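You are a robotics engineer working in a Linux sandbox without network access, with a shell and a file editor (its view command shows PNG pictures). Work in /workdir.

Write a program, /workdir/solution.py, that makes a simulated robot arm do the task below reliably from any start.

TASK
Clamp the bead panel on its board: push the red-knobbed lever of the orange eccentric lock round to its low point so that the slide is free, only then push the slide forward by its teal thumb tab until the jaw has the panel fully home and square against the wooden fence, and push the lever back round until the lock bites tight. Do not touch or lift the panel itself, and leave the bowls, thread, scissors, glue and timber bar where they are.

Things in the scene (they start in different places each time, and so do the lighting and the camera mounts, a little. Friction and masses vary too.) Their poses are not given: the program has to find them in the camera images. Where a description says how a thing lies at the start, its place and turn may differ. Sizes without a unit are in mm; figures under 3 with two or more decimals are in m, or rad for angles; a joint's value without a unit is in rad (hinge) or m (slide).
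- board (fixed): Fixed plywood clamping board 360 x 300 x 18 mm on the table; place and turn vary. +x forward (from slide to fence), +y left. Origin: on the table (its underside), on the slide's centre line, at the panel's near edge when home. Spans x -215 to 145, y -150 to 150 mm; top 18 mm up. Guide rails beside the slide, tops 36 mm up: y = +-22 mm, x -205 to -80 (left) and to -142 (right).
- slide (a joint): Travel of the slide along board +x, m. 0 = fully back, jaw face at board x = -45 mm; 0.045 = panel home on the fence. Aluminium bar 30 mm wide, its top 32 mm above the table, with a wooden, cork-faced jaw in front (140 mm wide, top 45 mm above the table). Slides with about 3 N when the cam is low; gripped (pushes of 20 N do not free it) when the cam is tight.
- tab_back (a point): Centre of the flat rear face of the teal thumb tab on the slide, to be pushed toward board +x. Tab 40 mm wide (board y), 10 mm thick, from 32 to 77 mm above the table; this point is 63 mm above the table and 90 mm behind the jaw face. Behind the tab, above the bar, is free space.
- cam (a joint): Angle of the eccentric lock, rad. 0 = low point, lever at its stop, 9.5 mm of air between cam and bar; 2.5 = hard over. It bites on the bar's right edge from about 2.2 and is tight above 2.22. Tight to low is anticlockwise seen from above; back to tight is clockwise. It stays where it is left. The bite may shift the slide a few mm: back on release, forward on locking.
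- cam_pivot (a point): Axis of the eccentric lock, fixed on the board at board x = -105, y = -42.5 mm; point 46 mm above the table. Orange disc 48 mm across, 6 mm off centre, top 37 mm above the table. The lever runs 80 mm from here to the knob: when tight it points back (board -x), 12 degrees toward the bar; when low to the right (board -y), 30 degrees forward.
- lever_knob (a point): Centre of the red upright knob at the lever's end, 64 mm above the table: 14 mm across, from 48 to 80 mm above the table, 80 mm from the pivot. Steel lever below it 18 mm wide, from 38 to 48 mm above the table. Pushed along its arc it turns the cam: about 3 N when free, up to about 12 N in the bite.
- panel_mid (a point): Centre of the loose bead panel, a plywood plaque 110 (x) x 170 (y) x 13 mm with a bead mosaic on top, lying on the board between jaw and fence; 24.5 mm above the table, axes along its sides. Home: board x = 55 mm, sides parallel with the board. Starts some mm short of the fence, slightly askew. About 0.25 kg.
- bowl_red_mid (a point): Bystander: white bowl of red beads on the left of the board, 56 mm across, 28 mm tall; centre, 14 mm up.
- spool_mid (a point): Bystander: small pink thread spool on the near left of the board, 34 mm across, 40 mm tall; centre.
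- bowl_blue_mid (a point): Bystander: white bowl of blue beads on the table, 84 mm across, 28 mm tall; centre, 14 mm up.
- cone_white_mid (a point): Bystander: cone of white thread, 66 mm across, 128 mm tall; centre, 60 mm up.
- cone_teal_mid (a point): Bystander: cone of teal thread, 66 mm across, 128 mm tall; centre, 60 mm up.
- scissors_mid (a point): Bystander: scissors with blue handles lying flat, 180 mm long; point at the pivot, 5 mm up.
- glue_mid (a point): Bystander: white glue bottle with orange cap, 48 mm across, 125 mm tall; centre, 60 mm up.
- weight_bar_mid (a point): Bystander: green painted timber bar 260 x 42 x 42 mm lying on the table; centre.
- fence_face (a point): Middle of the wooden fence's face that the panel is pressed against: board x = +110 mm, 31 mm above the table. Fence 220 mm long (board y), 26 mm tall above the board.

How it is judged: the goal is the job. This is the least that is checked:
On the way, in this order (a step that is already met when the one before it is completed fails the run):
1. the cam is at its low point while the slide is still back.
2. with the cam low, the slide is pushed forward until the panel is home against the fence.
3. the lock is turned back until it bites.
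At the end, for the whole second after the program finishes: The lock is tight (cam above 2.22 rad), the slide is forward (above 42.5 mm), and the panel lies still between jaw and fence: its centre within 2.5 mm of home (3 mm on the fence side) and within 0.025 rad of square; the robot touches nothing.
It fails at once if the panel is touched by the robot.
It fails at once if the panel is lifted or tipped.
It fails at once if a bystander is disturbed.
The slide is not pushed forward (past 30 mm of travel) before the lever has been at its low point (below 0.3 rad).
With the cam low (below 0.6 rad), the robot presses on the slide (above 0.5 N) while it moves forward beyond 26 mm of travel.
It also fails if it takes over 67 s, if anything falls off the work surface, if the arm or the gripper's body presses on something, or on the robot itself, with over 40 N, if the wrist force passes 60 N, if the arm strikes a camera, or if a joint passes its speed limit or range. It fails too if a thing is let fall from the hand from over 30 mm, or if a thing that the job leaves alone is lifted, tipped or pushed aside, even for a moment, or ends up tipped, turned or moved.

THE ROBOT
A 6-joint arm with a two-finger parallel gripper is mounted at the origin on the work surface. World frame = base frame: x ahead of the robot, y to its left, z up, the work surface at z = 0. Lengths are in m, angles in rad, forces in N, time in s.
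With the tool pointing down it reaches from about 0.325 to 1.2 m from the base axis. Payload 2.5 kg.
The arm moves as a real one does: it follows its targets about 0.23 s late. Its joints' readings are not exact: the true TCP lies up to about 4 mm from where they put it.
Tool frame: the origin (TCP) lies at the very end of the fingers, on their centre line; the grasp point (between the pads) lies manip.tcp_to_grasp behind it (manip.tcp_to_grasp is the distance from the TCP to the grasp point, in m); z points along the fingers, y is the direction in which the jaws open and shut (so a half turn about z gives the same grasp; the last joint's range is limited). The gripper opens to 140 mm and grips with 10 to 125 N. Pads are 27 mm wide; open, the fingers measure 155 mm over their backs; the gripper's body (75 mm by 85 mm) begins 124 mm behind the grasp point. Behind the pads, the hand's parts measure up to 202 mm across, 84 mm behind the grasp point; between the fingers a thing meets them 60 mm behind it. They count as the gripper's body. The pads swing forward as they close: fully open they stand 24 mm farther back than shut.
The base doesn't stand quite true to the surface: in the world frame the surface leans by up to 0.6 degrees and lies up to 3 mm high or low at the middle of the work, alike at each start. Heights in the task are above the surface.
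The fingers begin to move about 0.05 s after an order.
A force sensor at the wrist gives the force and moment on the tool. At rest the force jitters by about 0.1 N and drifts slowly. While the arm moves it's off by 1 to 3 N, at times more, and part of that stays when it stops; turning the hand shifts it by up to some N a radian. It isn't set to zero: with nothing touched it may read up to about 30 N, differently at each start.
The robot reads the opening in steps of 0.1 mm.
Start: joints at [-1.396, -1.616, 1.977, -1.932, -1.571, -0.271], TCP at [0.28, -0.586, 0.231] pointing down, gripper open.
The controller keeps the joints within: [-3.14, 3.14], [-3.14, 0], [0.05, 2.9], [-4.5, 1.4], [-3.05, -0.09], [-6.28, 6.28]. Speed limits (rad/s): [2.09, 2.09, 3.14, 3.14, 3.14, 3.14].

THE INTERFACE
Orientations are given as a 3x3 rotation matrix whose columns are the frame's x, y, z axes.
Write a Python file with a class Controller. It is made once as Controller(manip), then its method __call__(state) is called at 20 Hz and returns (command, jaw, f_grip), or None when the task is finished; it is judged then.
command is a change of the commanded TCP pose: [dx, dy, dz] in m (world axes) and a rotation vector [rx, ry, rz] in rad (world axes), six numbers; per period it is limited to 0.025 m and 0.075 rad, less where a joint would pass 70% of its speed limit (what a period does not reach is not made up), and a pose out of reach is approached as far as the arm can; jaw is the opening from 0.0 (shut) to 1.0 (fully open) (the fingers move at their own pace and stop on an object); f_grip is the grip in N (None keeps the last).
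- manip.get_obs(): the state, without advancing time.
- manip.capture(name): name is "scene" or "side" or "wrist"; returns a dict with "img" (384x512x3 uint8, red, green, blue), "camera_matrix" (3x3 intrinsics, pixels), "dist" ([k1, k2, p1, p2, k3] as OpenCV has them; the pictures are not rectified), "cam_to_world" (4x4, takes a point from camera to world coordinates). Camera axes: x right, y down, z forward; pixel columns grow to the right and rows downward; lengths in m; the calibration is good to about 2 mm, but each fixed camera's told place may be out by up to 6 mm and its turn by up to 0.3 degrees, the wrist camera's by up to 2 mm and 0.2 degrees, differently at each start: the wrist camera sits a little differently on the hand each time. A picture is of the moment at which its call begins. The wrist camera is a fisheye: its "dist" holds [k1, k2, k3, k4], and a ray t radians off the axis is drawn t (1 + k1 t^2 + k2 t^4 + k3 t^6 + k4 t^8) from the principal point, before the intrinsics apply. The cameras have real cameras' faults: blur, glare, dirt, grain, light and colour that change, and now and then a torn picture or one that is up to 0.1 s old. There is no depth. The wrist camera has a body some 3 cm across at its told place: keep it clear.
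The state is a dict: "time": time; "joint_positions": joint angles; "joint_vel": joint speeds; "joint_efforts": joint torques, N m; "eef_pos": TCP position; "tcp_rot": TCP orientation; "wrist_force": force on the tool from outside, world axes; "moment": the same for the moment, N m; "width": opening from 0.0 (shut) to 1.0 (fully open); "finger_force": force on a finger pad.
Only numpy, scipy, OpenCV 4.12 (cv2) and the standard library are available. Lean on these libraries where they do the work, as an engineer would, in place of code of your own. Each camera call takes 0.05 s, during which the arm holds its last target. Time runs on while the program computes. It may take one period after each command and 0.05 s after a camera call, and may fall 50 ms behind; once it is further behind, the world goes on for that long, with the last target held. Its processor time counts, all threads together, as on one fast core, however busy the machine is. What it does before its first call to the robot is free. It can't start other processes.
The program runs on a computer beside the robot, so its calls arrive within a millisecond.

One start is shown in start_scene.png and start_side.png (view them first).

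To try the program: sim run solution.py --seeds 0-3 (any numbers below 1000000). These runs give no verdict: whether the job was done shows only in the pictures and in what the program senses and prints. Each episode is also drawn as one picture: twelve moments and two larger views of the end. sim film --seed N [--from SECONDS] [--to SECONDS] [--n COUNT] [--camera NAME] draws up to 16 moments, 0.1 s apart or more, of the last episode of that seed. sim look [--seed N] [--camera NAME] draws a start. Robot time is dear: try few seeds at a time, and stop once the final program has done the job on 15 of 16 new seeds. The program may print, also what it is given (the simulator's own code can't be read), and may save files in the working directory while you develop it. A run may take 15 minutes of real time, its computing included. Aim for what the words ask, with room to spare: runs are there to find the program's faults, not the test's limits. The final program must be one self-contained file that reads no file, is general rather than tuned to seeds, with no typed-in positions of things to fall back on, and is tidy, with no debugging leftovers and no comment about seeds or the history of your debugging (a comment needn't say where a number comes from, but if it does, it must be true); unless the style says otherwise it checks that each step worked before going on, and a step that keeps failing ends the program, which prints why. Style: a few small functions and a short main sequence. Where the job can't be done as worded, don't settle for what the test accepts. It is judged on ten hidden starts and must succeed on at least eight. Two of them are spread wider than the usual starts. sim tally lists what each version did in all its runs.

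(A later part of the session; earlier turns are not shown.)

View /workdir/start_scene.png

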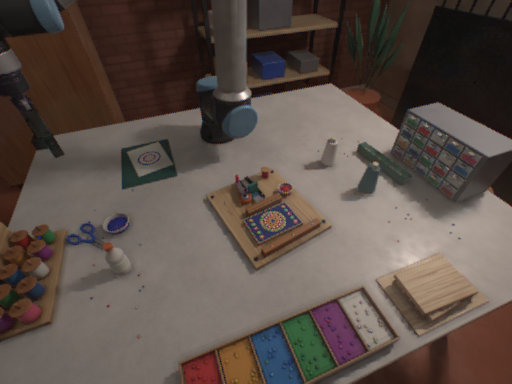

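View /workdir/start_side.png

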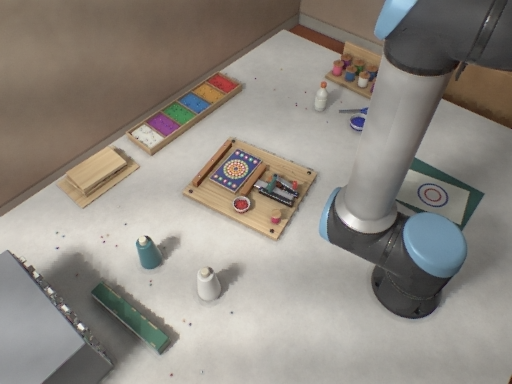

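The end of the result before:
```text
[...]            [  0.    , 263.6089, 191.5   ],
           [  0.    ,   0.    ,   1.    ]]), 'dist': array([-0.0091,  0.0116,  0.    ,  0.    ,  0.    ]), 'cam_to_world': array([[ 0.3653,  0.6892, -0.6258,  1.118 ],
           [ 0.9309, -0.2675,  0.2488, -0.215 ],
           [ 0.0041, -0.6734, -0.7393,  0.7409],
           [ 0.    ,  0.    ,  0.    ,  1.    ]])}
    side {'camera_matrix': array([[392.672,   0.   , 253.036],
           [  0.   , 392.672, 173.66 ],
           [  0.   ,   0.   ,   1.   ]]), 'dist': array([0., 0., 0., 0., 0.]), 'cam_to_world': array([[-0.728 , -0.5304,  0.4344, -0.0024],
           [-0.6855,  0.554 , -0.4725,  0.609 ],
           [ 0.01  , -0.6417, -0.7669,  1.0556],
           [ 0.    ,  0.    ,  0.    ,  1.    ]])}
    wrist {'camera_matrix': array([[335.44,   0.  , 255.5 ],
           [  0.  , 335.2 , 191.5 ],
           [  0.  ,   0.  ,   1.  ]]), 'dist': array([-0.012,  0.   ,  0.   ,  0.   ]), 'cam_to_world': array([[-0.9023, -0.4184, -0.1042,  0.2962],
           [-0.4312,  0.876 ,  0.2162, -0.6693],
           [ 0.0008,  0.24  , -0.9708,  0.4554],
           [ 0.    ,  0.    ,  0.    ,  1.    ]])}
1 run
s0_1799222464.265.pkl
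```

```bash
cd /workdir; cat > u.py <<'E'
import numpy as np, cv2, pickle, glob
def project(cam,P,fish=False):
    T=cam['cam_to_world']; q=(P.reshape(-1,3)-T[:3,3])@T[:3,:3]
    z=np.zeros(3)
    f=cv2.fisheye.projectPoints if fish else cv2.projectPoints
    return f(q.reshape(-1,1,3),z,z,cam['camera_matrix'],np.asarray(cam['dist'],float))[0].reshape(P.shape[:-1]+(2,))
def ortho(cam,z,x0,x1,y0,y1,r,fish=False):
    X,Y=np.meshgrid(np.arange(x0,x1,r),np.arange(y1,y0,-r))
    uv=project(cam,np.dstack([X,Y,X*0+z]),fish).astype(np.float32)
    return cv2.remap(cam['img'],uv,None,cv2.INTER_CUBIC)
E
python3 -c "
from u import *
d=pickle.load(open(glob.glob('d/s0*')[0],'rb'))
cv2.imwrite('m.png',np.hstack([ortho(d[n],.02,.2,1,-.5,.5,.001) for n in('scene','side')])[...,::-1])"
```

View /workdir/m.png

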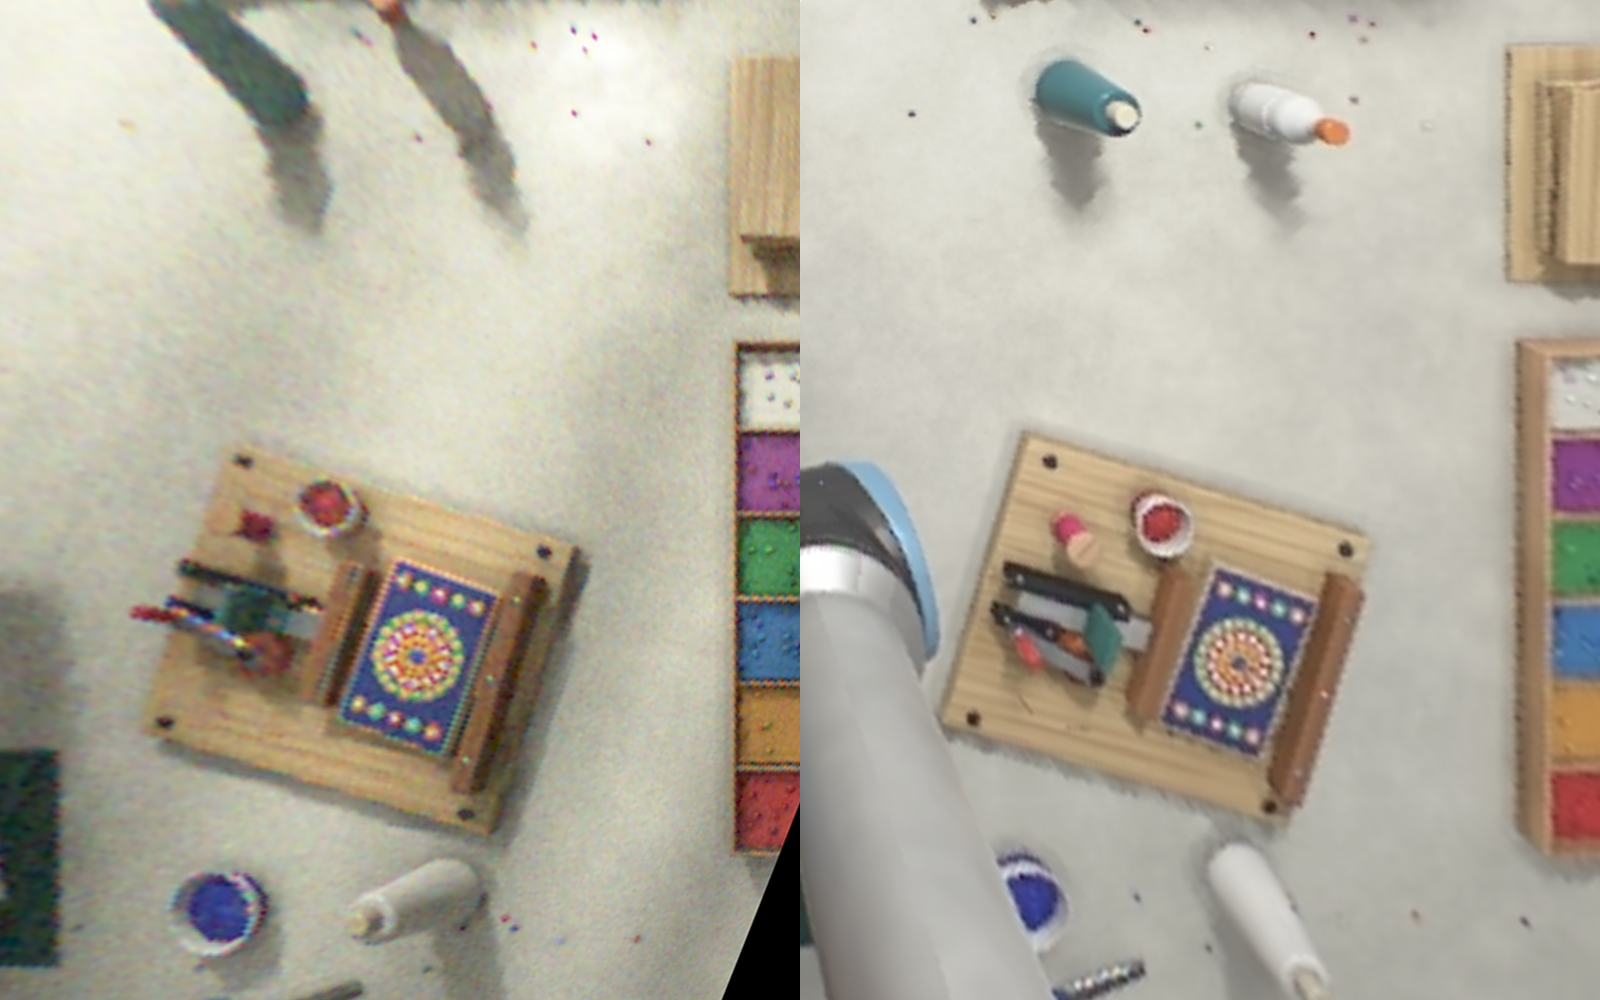

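```bash
cd /workdir; cat > c1.py <<'E'
import numpy as np, cv2, pickle, time
from scipy.spatial.transform import Rotation as Rot
cv2.setNumThreads(1)
def project(cam,P):
    T=cam['cam_to_world']; q=(P.reshape(-1,3)-T[:3,3])@T[:3,:3]
    z=np.zeros(3)
    f=cv2.fisheye.projectPoints if len(cam['dist'])==4 else cv2.projectPoints
    return f(q.reshape(-1,1,3),z,z,cam['camera_matrix'],np.asarray(cam['dist'],float))[0].reshape(P.shape[:-1]+(2,))
def Rz(a): return Rot.from_euler('z',a).as_matrix()
def yel(img):
    f=img.astype(np.float32)+8
    return np.clip((f[...,0]-f[...,2])/(f[...,0]+f[...,2]),-.3,.35)
def coarse(cams):
    r=.008
    X,Y=np.meshgrid(np.arange(0,1.25,r),np.arange(-.75,.75,r))
    maps=[]
    for c in cams:
        uv=project(c,np.dstack([X,Y,X*0+.02])).astype(np.float32)
        maps.append(cv2.remap(yel(cv2.GaussianBlur(c['img'],(0,0),1)),uv,None,cv2.INTER_LINEAR))
    m=np.mean(maps,0)
    n=30
    u,v=np.meshgrid(np.arange(-n,n+1)*r,np.arange(-n,n+1)*r)
    best=(-1,)
    for a in np.radians(np.arange(-180,180,4)):
        x=np.cos(a)*u+np.sin(a)*v-.035; y=-np.sin(a)*u+np.cos(a)*v
        t=((abs(x+.035)<.18)&(abs(y)<.15)).astype(np.float32)
        t[(abs(x-.045)<.055)&(abs(y)<.085)]=-.7
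        t[(abs(x-.045)<.04)&(np.hypot(x-.045,y)<.04)]=.5
        t[(abs(x+.13)<.075)&(abs(y+.01)<.035)]=0
        _,s,_,(i,j)=cv2.minMaxLoc(cv2.matchTemplate(m,t,cv2.TM_CCOEFF_NORMED))
        if s>best[0]: best=(s,np.array([X[j+n,i+n],Y[j+n,i+n],0])+Rz(a)@[.035,0,0],a)
    return best
def down(yaw): return Rz(yaw)@np.diag([1.,-1,-1])
class Controller:
    def __init__(s,m): s.m=m; s.g=s.run(); s.jaw=1.
    def __call__(s,st):
        s.st=st
        return next(s.g,None)
    def move(s,p,yaw,v=.35,w=1.2):
        d=p-s.p; dy=yaw-s.yaw
        n=int(max(np.linalg.norm(d)/v,abs(dy)/w,.3)*1.5*20)
        t=np.linspace(0,1,n+1); t=t*t*(3-2*t)
        for k in np.diff(t): yield np.r_[d*k,0,0,dy*k],s.jaw,40
        s.p=p; s.yaw=yaw
        for _ in range(12): yield np.zeros(6),s.jaw,40
    def run(s):
        st=s.st; s.p=st['eef_pos'].copy(); s.yaw=np.arctan2(st['tcp_rot'][1,0],st['tcp_rot'][0,0])
        cams=[s.m.capture(n) for n in('scene','side')]
        t=time.process_time(); sc,o,a=coarse(cams); print(sc,o,a,time.process_time()-t)
        D=dict(cams=cams,o=o,a=a,v=[])
        for P,yaw,jaw in [((-.08,0,.25),0,1),((-.12,0,.18),0,1),((-.17,0,.25),0,0),((-.18,0,.13),0,0),((-.18,0,.13),np.pi/2,0),((-.18,0,.13),-np.pi/2,0)]:
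            s.jaw=jaw
            yield from s.move(o+Rz(a)@P,a+yaw)
            c=s.m.capture('wrist'); D['v'].append((c,s.st)); print(s.st['time'],s.st['eef_pos']-s.p,s.st['wrist_force'],s.st['joint_positions'])
        pickle.dump(D,open(f'd/v_{o[0]:.3f}_{o[1]:.3f}.pkl','wb'))
E
sim run c1.py --seeds 0-1; python3 -c "
from u import *
for k,f in enumerate(sorted(glob.glob('d/v_*'))):
  D=pickle.load(open(f,'rb')); im=[c['img'] for c,_ in D['v']]
  cv2.imwrite(f'm{k}.png',np.vstack([np.hstack(im[:3]),np.hstack(im[3:])])[...,::-1])"
```

View /workdir/m0.png

View /workdir/m1.png

```text
seed 0: ran (14.75 s)
  peaks (forces smoothed over 0.04 s; joint_speed as a share of its limit): {'wrist_N': 2.0, 'joint_speed': 0.38}
  printed:
    0.8332823514938354 [ 0.58564416 -0.14364731  0.        ] -0.2792526803190927 0.119766241
    2.9 [-2.78269585e-05 -8.79008406e-05  7.06780422e-07] [  3.78178909   7.90463632 -13.71942842] [-0.57391338 -1.86106926  2.14132554 -1.85105916 -1.5707831  -0.29448325]
    4.0 [ 9.85772128e-05 -3.31562309e-05  1.74621264e-04] [  3.46560319   8.15955622 -13.65170958] [-0.59928849 -1.89542609  2.2935855  -1.96893723 -1.57080517 -0.32000952]
    5.1 [ 1.60247769e-04 -6.06687741e-05 -1.43314184e-04] [  3.50437959   8.06472086 -13.89354027] [-0.63856066 -2.0497372   2.25210641 -1.77325733 -1.57080857 -0.35931015]
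    6.25 [ 1.44534578e-05 -1.54569043e-05  2.39713367e-04] [  3.6161036    8.09306471 -13.72234696] [-0.64778809 -1.98523138  2.4412216  -2.02670834 -1.57080757 -0.36849436]
    8.85 [ 3.47717647e-06 -1.06111129e-05  5.72620182e-06] [  3.59676476   7.27506433 -13.66364503] [-0.6478062  -1.98505526  2.44160424 -2.02734179 -1.57079584 -1.93894848]
    13.4 [-8.35399705e-06 -9.77883634e-07 -5.64503155e-06] [  4.52311632   7.85554335 -13.52176573] [-0.64778948 -1.98503736  2.44160579 -2.02731273 -1.57081224  1.20208291]
seed 1: ran (15.9 s, 0.05 s of it while the program computed)
  peaks (forces smoothed over 0.04 s; joint_speed as a share of its limit): {'wrist_N': 2.01, 'joint_speed': 0.38}
  printed:
    0.755043089389801 [0.57065938 0.16687106 0.        ] 0.13962634015954636 0.13198103100000003
    4.05 [-2.25933217e-05 -5.85741076e-05  7.17060014e-06] [ 1.24662757 -6.9916364  -3.63391409] [-0.03750739 -1.87611775  2.15143406 -1.84612352 -1.57080595 -0.17706274]
    5.15 [8.53781995e-05 1.37583712e-05 1.59007877e-04] [ 1.47376919 -7.23621406 -3.24520853] [-0.05319541 -1.91054926  2.30299411 -1.9631914  -1.57079648 -0.19281782]
    6.25 [ 1.63408905e-04  9.91224185e-06 -1.30601261e-04] [ 1.28038539 -6.97637589 -3.41875176] [-0.07760492 -2.06364346  2.25888402 -1.76615664 -1.57081477 -0.21720527]
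    7.4 [1.28735369e-05 1.01737089e-05 2.51371996e-04] [ 1.34542978 -7.35732028 -3.38026672] [-0.08333566 -2.00021419  2.44886615 -2.01940407 -1.57078817 -0.22298098]
    10.0 [-6.63660482e-06 -3.02548717e-06  1.96439908e-06] [ 0.81313554 -6.88383239 -3.39663089] [-0.08335768 -2.00002282  2.44926598 -2.02004432 -1.57080601 -1.79341139]
    14.55 [-6.41043675e-06 -1.01955613e-06 -8.84803729e-06] [ 1.09939759 -7.60773279 -3.47409817] [-0.08334827 -1.99999246  2.44926686 -2.02005481 -1.57081031  1.3476082 ]
seed 0 drawn, picture: /workdir/pics/film_3_0.png
seed 1 drawn, picture: /workdir/pics/film_3_1.png
2 run
```

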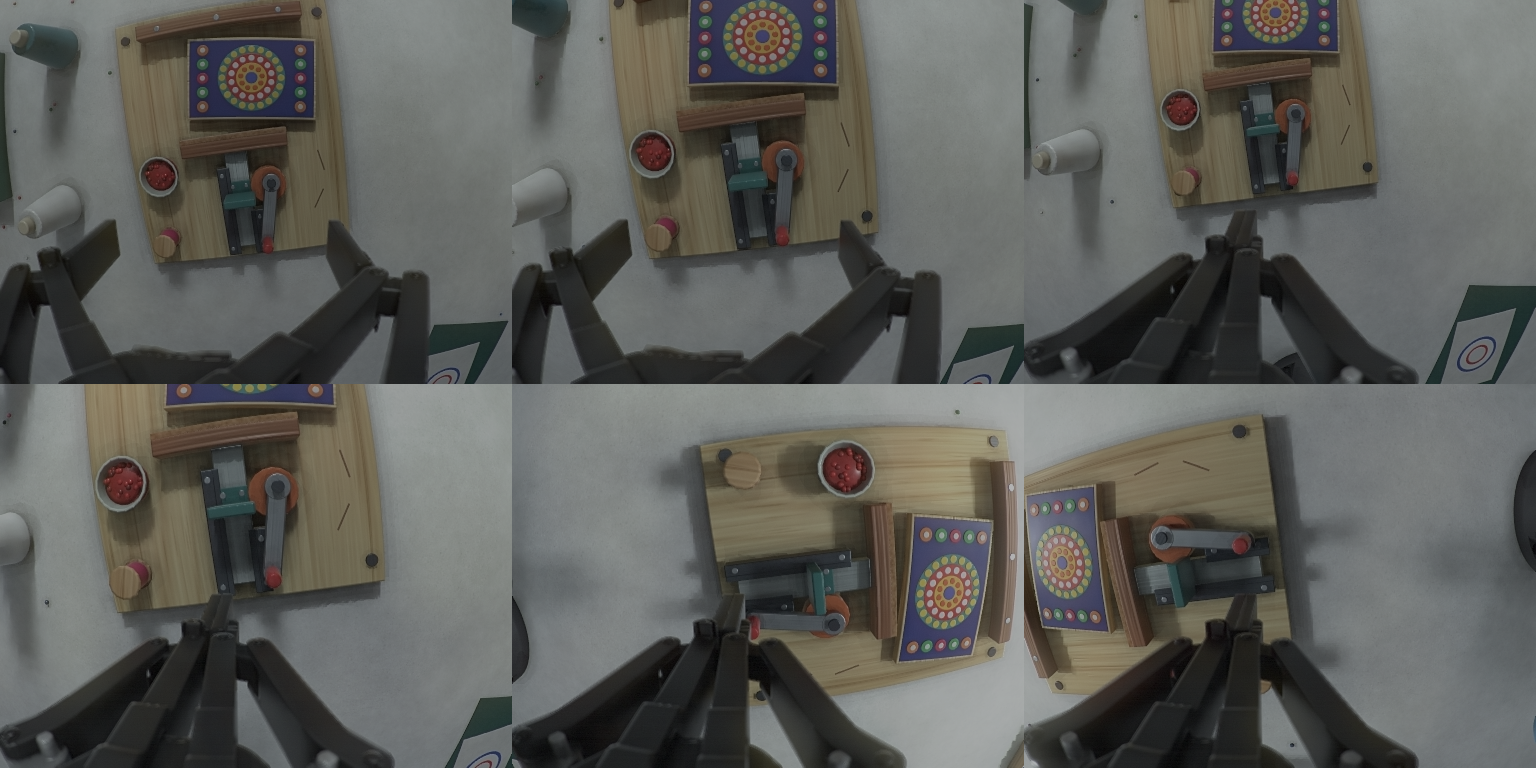

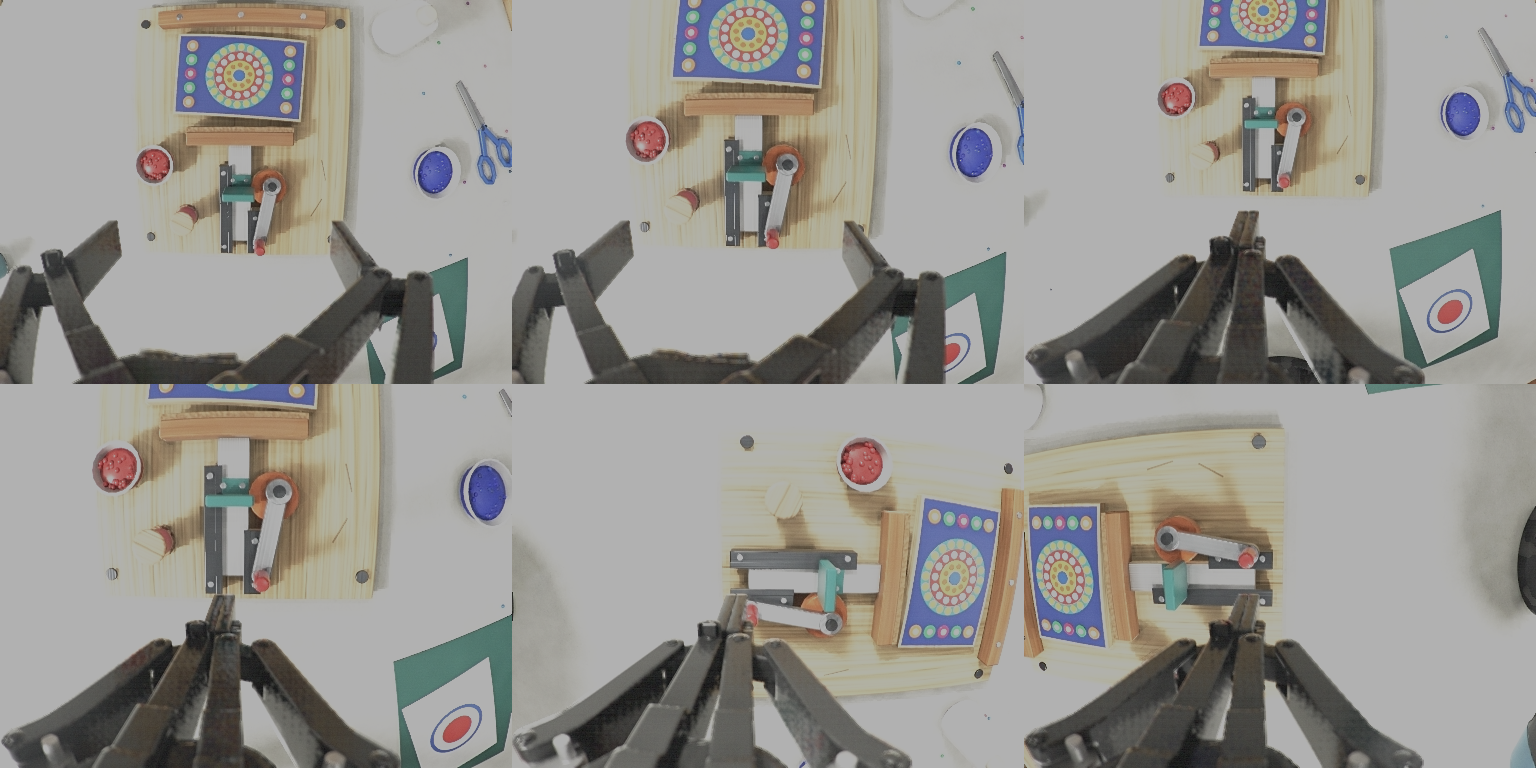

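```bash
cd /workdir; cat > t.py <<'E'
from c1 import *
import glob
rows=[]
for k,f in enumerate(sorted(glob.glob('d/v_*'))):
  D=pickle.load(open(f,'rb')); row=[]
  for i in (0,3):
    c=D['v'][i][0]
    X,Y=np.meshgrid(np.arange(-.25,.18,.0005),np.arange(.19,-.19,-.0005))
    P=np.dstack([X,Y,X*0+.018])@Rz(D['a']).T+D['o']
    im=cv2.remap(c['img'],project(c,P).astype(np.float32),None,cv2.INTER_CUBIC)
    row.append(cv2.normalize(im,None,0,255,cv2.NORM_MINMAX))
  rows.append(np.hstack(row))
cv2.imwrite('m.png',np.vstack(rows)[...,::-1])
E
python3 t.py
```

View /workdir/m.png

View /workdir/pics/film_3_0.png

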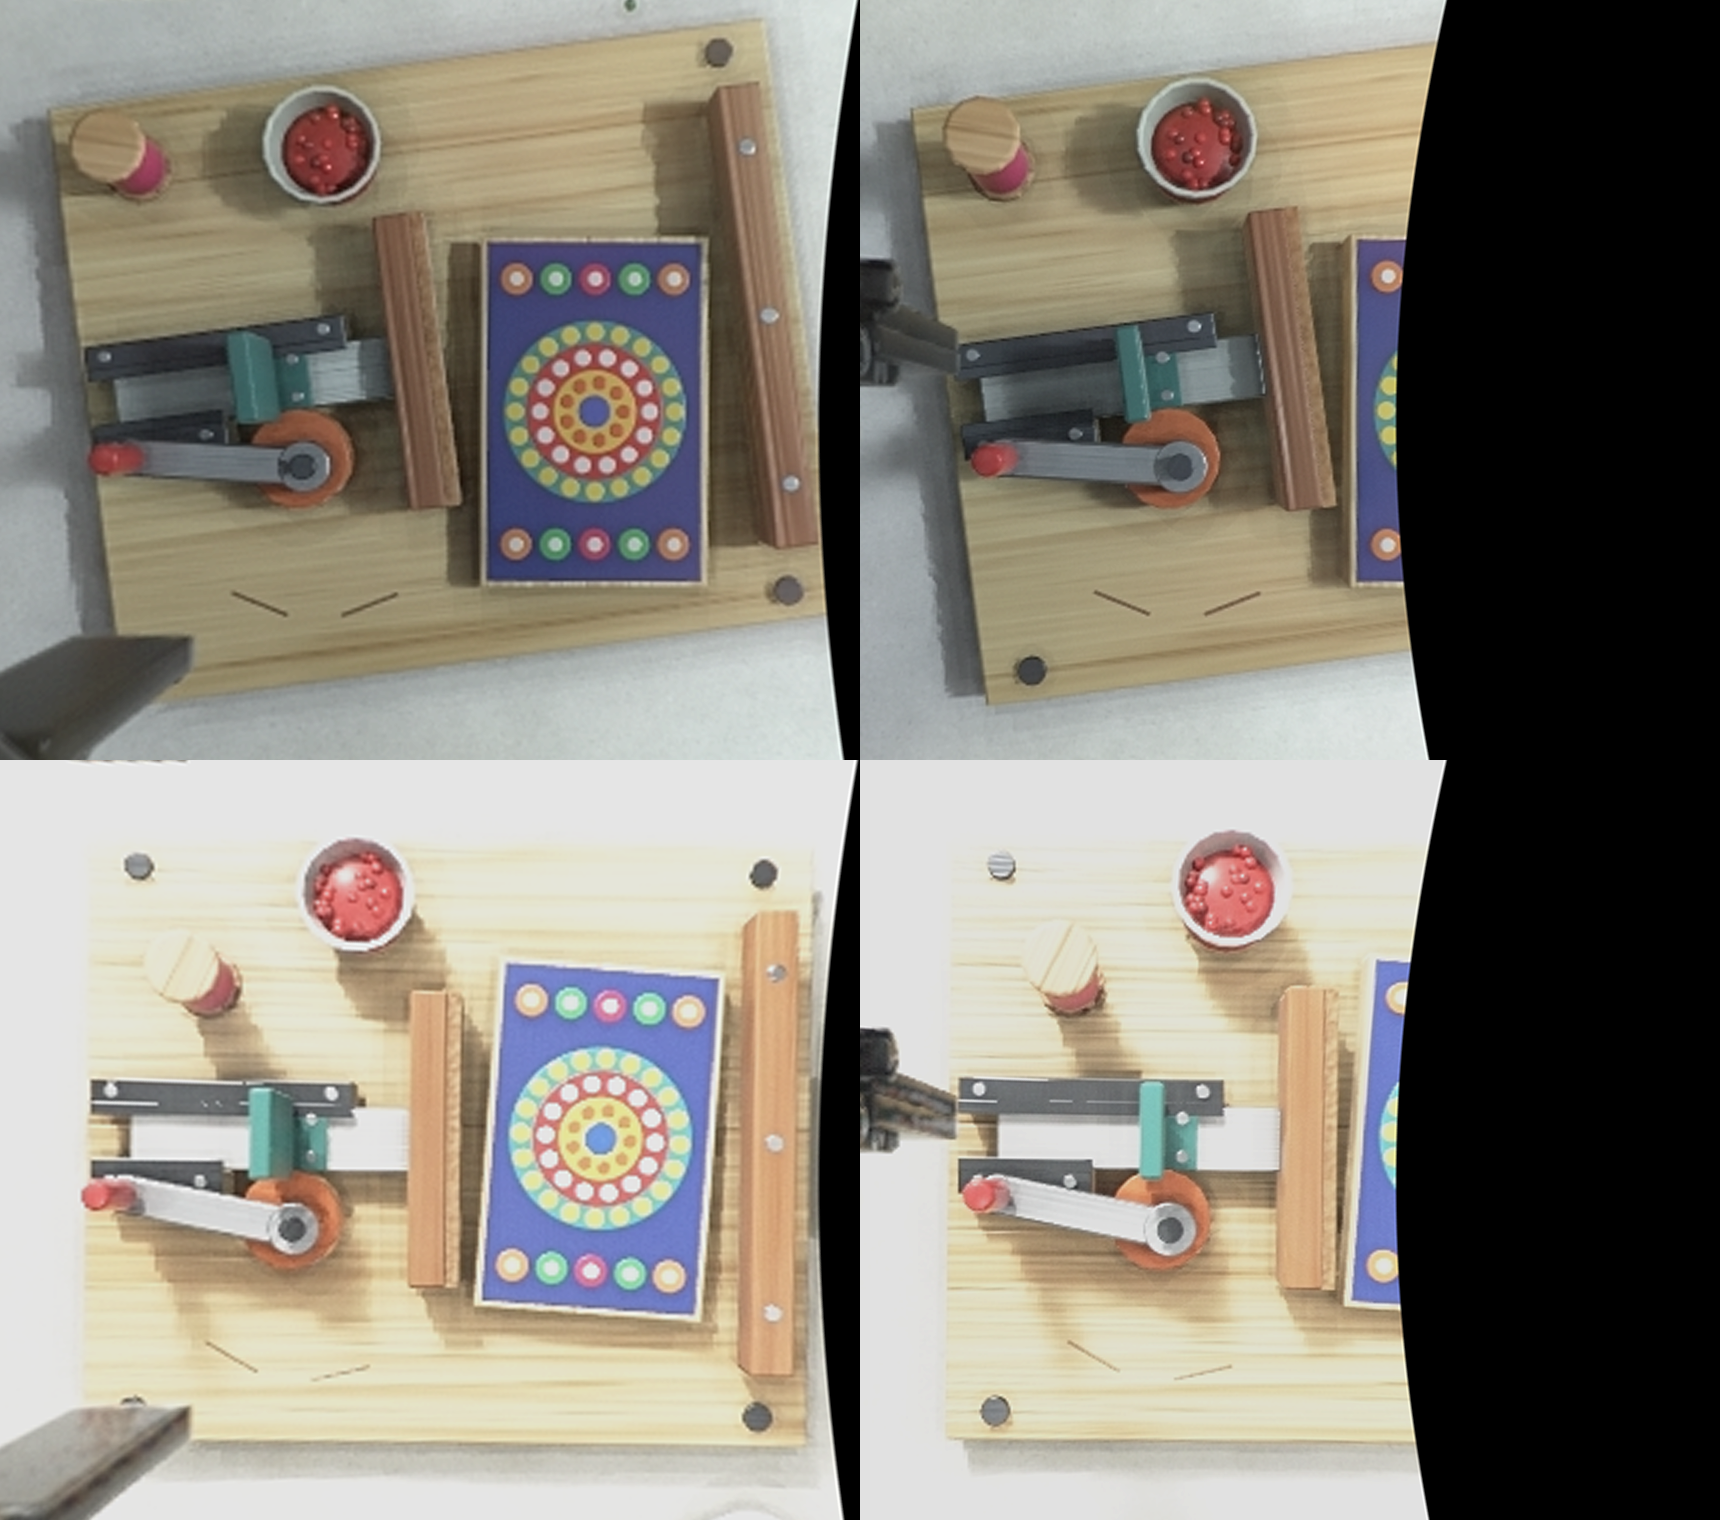

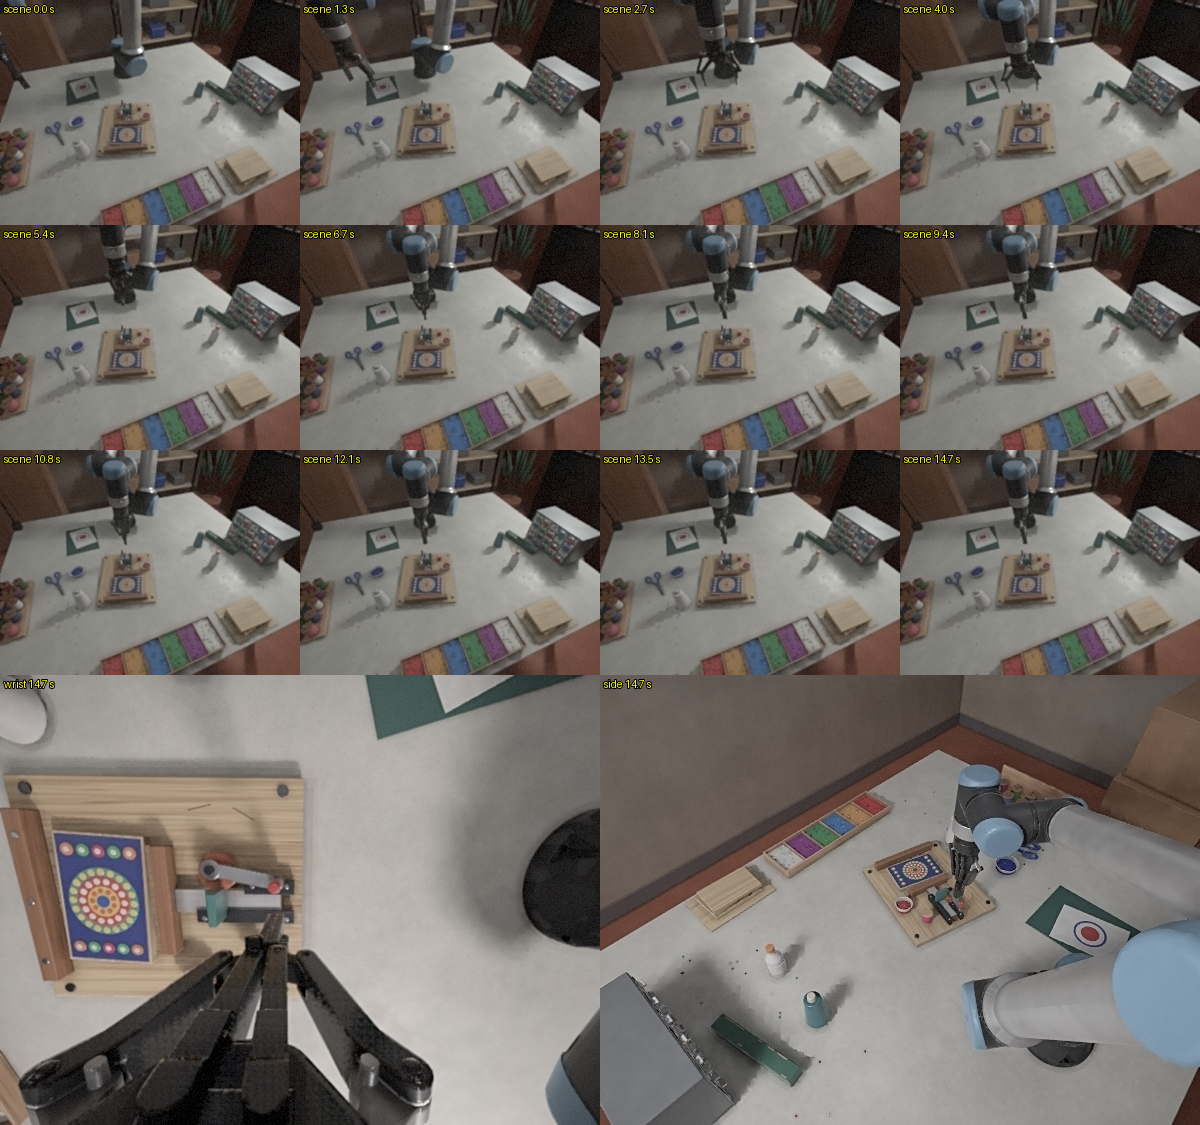

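```bash
cd /workdir; cat > solution.py <<'E'
"""Clamp the bead panel: release the lock, push the slide home, lock again.

The fixed cameras find the board roughly; the wrist camera then measures the board, lever,
slide and panel before and after each step. All pushing is done with the back of the shut
fingers, watched by the wrist force sensor. Units are m, rad, N and s.
"""
from collections import namedtuple
from itertools import product

import cv2
import numpy as np
from scipy.ndimage import map_coordinates
from scipy.optimize import minimize
from scipy.spatial.transform import Rotation

cv2.setNumThreads(1)

# The fixture, in the board frame.
BOARD_MID, BOARD_HALF, BOARD_TOP = np.array([-0.035, 0.0]), np.array([0.180, 0.150]), 0.018
SCREW_HALF, SCREW_RADIUS, SCREW_TOP = np.array([0.156, 0.135]), 0.007, 0.020
PIVOT = np.array([-0.105, -0.0425])
LEVER_LENGTH, LEVER_LOW, KNOB_RADIUS = 0.080, np.radians(-60), 0.007
TAB_BACK, TAB_TOP, SLIDE_HOME = -0.135, 0.077, 0.045
PANEL_HOME, PANEL_TOP, MOSAIC_HALF = 0.055, 0.031, np.array([0.052, 0.082])

# The way the arm works.
PERIOD = 0.05
FINGER_HALF = 0.007                     # from the TCP to the back of a shut finger
PUSH_Z, CLEAR_Z = 0.059, 0.105          # fingertip heights: pushing, and passing over the knob
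STANDOFF = 0.010                        # gap left when lowering the fingers beside a part
VIEW = np.array([-0.035, 0.050, 0.190])  # TCP place from which the wrist camera sees the board
ACROSS = -np.pi / 2                     # tool yaw that turns the fingers' backs along board x
CAM_TARGET = 2.33
TRIES = 3

Reading = namedtuple("Reading", "cam slide panel_gap panel_turn")


class StepFailed(Exception):
    """A step cannot be completed; the message says why."""


# ---------------------------------------------------------------- geometry

def pose(x=0.0, y=0.0, yaw=0.0, z=0.0, roll=0.0, pitch=0.0):
    matrix = np.eye(4)
    matrix[:3, :3] = Rotation.from_euler("xyz", [roll, pitch, yaw]).as_matrix()
    matrix[:3, 3] = x, y, z
    return matrix


def transform(matrix, points):
    return np.asarray(points) @ matrix[:3, :3].T + matrix[:3, 3]


def yaw_of(matrix):
    return np.arctan2(matrix[1, 0], matrix[0, 0])


def heading(angle):
    return np.stack([np.cos(angle), np.sin(angle)], axis=-1)


def at_height(xy, z):
    return np.concatenate([xy, np.full(np.shape(xy)[:-1] + (1,), z)], axis=-1)


def knob_place(cam):
    return PIVOT + LEVER_LENGTH * heading(LEVER_LOW - cam)


def edge_probes(points, normals, z, reach=0.0015):
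    """Pairs of points just inside and just outside an edge, shape (2, n, 3)."""
    return at_height(np.stack([points - reach * normals, points + reach * normals]), z)


def rectangle_probes(centre, half, z, reach):
    along = np.linspace(-0.95, 0.95, 30)[:, None]
    sides = np.array([[1, 0], [-1, 0], [0, 1], [0, -1]])
    points = np.vstack([centre + half * (side + along * side[::-1]) for side in sides])
    return edge_probes(points, np.repeat(sides, len(along), axis=0), z, reach)


def board_probes(reach):
    """Probes on the board's outline and its four screws, the wood side first."""
    ring = heading(np.linspace(0, 2 * np.pi, 16, endpoint=False))
    screws = [edge_probes(BOARD_MID + SCREW_HALF * corner + SCREW_RADIUS * ring, -ring, SCREW_TOP, reach)
              for corner in product((-1, 1), repeat=2)]
    return np.concatenate([rectangle_probes(BOARD_MID, BOARD_HALF, BOARD_TOP, reach), *screws], axis=1)


# ---------------------------------------------------------------- vision

def photograph(manip, name):
    """The median of three pictures, which drops a torn one and calms the grain."""
    shots = [manip.capture(name) for _ in range(3)]
    return dict(shots[-1], img=np.median([s["img"] for s in shots], axis=0).astype(np.float32))


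def tint(shot, more, less, blur):
    """How far one colour channel exceeds another, whatever the brightness."""
    img = cv2.GaussianBlur(shot["img"], (0, 0), blur) + 8
    a, b = img[..., "rgb".index(more)], img[..., "rgb".index(less)]
    return (a - b) / (a + b)


def sample(shot, channel, points):
    """The values of an image channel at world points."""
    local = transform(np.linalg.inv(shot["cam_to_world"]), points.reshape(-1, 1, 3))
    matrix, dist = shot["camera_matrix"], np.asarray(shot["dist"], float)
    if len(dist) == 4:
        pixels = cv2.fisheye.distortPoints(local[..., :2] / local[..., 2:], matrix, dist)
    else:
        pixels = cv2.projectPoints(local, np.zeros(3), np.zeros(3), matrix, dist)[0]
    values = map_coordinates(channel, pixels[:, 0, ::-1].T, order=1, mode="nearest")
    return values.reshape(points.shape[:-1])


def find_board(shots):
    """Rough board pose and match score: a plan of the board slid over a top view of the table."""
    cell, n = 0.008, 30
    table = np.dstack(np.meshgrid(np.arange(0, 1.25, cell), np.arange(-0.75, 0.75, cell)))
    wood = np.mean([sample(s, tint(s, "r", "b", 1.0), at_height(table, BOARD_TOP)) for s in shots], axis=0)
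    wood = np.clip(wood, -0.1, 0.35)
    window = at_height(np.dstack(np.meshgrid(*2 * [np.arange(-n, n + 1) * cell])), 0.0)
    matches = []
    for yaw in np.radians(np.arange(-180, 180, 4)):
        xy = transform(pose(*BOARD_MID, -yaw), window)[..., :2]
        plan = np.all(abs(xy - BOARD_MID) < BOARD_HALF, axis=-1).astype(np.float32)
        plan[np.all(abs(xy - [0.045, 0]) < MOSAIC_HALF, axis=-1)] = -0.2
        plan[np.linalg.norm(xy - [0.045, 0], axis=-1) < 0.04] = 0.6
        plan[np.all(abs(xy - [-0.13, -0.01]) < [0.075, 0.035], axis=-1)] = 0.0
        _, score, _, (col, row) = cv2.minMaxLoc(cv2.matchTemplate(wood, plan, cv2.TM_CCOEFF_NORMED))
        matches.append((score, *table[row + n, col + n], yaw))
    score, *place = max(matches)
    return pose(*place) @ pose(*-BOARD_MID), score


def fit_edges(shot, channel, probes, start, steps, grid):
    """Move a model from `start` until the channel falls most across its edges.

    `steps` gives the search step of each free argument of pose(), `grid` the number of steps
    tried to either side before polishing. Returns the pose and the share of edges seen.
    """
    def contrast(moves):
        placed = np.array([transform(start @ pose(*move * steps), probes) for move in moves])
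        values = sample(shot, channel, placed)
        return np.tanh((values[:, 0] - values[:, 1]) / 0.15)

    moves = np.array(list(product(*[range(-n, n + 1) for n in grid])), float)
    move = moves[contrast(moves).mean(axis=1).argmax()]
    simplex = move + 0.5 * np.vstack([np.zeros(len(move)), np.eye(len(move))])
    move = minimize(lambda m: -contrast([m]).mean(), move, method="Nelder-Mead",
                    options=dict(initial_simplex=simplex, xatol=0.02, fatol=1e-4)).x
    return start @ pose(*move * steps), np.mean(contrast([move]) > 0.1)


def fit_board(shot, rough):
    board, _ = fit_edges(shot, tint(shot, "r", "b", 1.5), board_probes(0.004), rough,
                         steps=[0.005, 0.005, 0.03], grid=[4, 4, 6])
    return fit_edges(shot, tint(shot, "r", "b", 0.8), board_probes(0.0015), board,
                     steps=[0.002, 0.002, 0.01, 0.003], grid=[1, 1, 0, 2])


def measure_cam(shot, board):
    """The cam angle, from where the red knob stands on its arc."""
    angles = np.arange(-0.3, 2.8, 0.005)
    red = tint(shot, "r", "g", 1.0) - abs(tint(shot, "g", "b", 1.0))
    axis = np.array([at_height(knob_place(angles), z) for z in (0.068, 0.072, 0.076)])
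    profile = sample(shot, red, transform(board, axis)).mean(axis=0)
    weight = np.maximum(profile - profile.max() / 2, 0) * (abs(angles - angles[profile.argmax()]) < 0.2)
    return (np.average(angles, weights=weight) if profile.max() > 0.08 else np.nan)


def measure_slide(shot, board):
    """The slide's travel, from the top rear edge of the teal tab."""
    edge = np.linspace([TAB_BACK, -0.012], [TAB_BACK, 0.012], 12)
    tab, seen = fit_edges(shot, tint(shot, "g", "r", 0.8), edge_probes(edge, np.array([-1, 0]), TAB_TOP),
                          board @ pose(SLIDE_HOME / 2), steps=[0.001], grid=[30])
    return (np.linalg.inv(board) @ tab)[0, 3] if seen > 0.7 else np.nan


def measure_panel(shot, board):
    """How far the panel is short of home and out of square, from its blue mosaic."""
    probes = rectangle_probes(0.0, MOSAIC_HALF, PANEL_TOP, 0.002)
    panel, seen = fit_edges(shot, tint(shot, "b", "r", 0.8), probes, board @ pose(PANEL_HOME - 0.008),
                            steps=[0.003, 0.003, 0.04], grid=[5, 6, 4])
    panel = np.linalg.inv(board) @ panel
    return (PANEL_HOME - panel[0, 3], yaw_of(panel)) if seen > 0.7 else (np.nan, np.nan)
E
cat > t.py <<'E'
from solution import *
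import glob,pickle,time
np.set_printoptions(precision=4,suppress=True)
rows=[]
for k,f in enumerate(sorted(glob.glob('d/v_*'))):
  D=pickle.load(open(f,'rb')); row=[]
  F=lambda c:dict(c,img=c['img'].astype(np.float32))
  b0,s=find_board([F(c) for c in D['cams']]); print(b0[:3,3],yaw_of(b0),s)
  for i in range(6):
    c=F(D['v'][i][0]); t=time.process_time()
    b,s=fit_board(c,b0); t1=time.process_time()
    print(i,b[:3,3],'%.4f %.2f'%(yaw_of(b),s),np.array([measure_cam(c,b),measure_slide(c,b),*measure_panel(c,b)]),t1-t,time.process_time()-t1)
    if i in(0,4):
      X,Y=np.meshgrid(np.arange(-.25,.18,.0005),np.arange(.19,-.19,-.0005))
      P=transform(b,np.dstack([X,Y,X*0+.018]))
      im=np.dstack([sample(c,c['img'][...,j],P) for j in range(3)]); im=cv2.normalize(im,None,0,255,cv2.NORM_MINMAX).astype(np.uint8)
      for p in board_probes(0)[0]: cv2.circle(im,(int(round((p[0]+.25)*2000)),int(round((.19-p[1])*2000))),1,(255,0,0),-1)
      row.append(im)
  rows.append(np.hstack(row))
cv2.imwrite('m.png',np.vstack(rows)[...,::-1])
E
python3 t.py
```

View /workdir/m.png

```text
[0.5707 0.1669 0.    ] 0.13962634015954636 0.7583829760551453
0 [0.5746 0.181  0.0016] 0.2681 0.74 [ 2.2884  0.0107  0.0166 -0.1296] 0.14367078099999997 0.11869053200000002
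1 [0.5752 0.1817 0.0007] 0.2714 0.60 [2.2867 0.0104    nan    nan] 0.11897718400000001 0.07573149899999976
2 [ 0.5739  0.1813 -0.0007] 0.2723 0.55 [2.2897 0.0109    nan    nan] 0.08520407799999985 0.09333883900000028
3 [ 0.5753  0.1819 -0.0004] 0.2719 0.59 [2.2871 0.0104    nan    nan] 0.0918147509999998 0.08013298100000021
4 [0.5743 0.1796 0.0001] 0.2710 0.77 [ 2.3364  0.0096  0.0173 -0.1346] 0.09418348200000004 0.07519547599999976
5 [0.5781 0.1799 0.0012] 0.2680 0.51 [ 2.2922  0.0093  0.0163 -0.1261] 0.09491999099999981 0.0804611310000003
[ 0.5856 -0.1436  0.    ] -0.27925268031909267 0.828093945980072
0 [ 0.5941 -0.1483  0.0031] -0.2883 0.63 [ 2.3029  0.018   0.0161 -0.0636] 0.08822910400000028 0.07632764199999986
1 [ 0.5946 -0.1485  0.0031] -0.2907 0.38 [ 2.2991  0.0178  0.0157 -0.0608] 0.10471636300000009 0.07935170099999977
2 [ 0.593  -0.1486  0.0015] -0.2911 0.46 [ 2.3012  0.0183  0.0143 -0.0512] 0.09402955400000002 0.07603460699999998
3 [ 0.5951 -0.1484  0.0034] -0.2940 0.43 [ 2.2919  0.0168  0.0179 -0.0061] 0.08811085899999993 0.07692756499999964
4 [ 0.595  -0.1471  0.0063] -0.2958 0.36 [ 2.3725  0.0152  0.0188 -0.059 ] 0.09063932699999988 0.07885528799999975
5 [ 0.5958 -0.1499  0.0024] -0.2957 0.41 [ 2.2995  0.0032  0.0167 -0.0618] 0.10524241999999973 0.07947199599999966
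```

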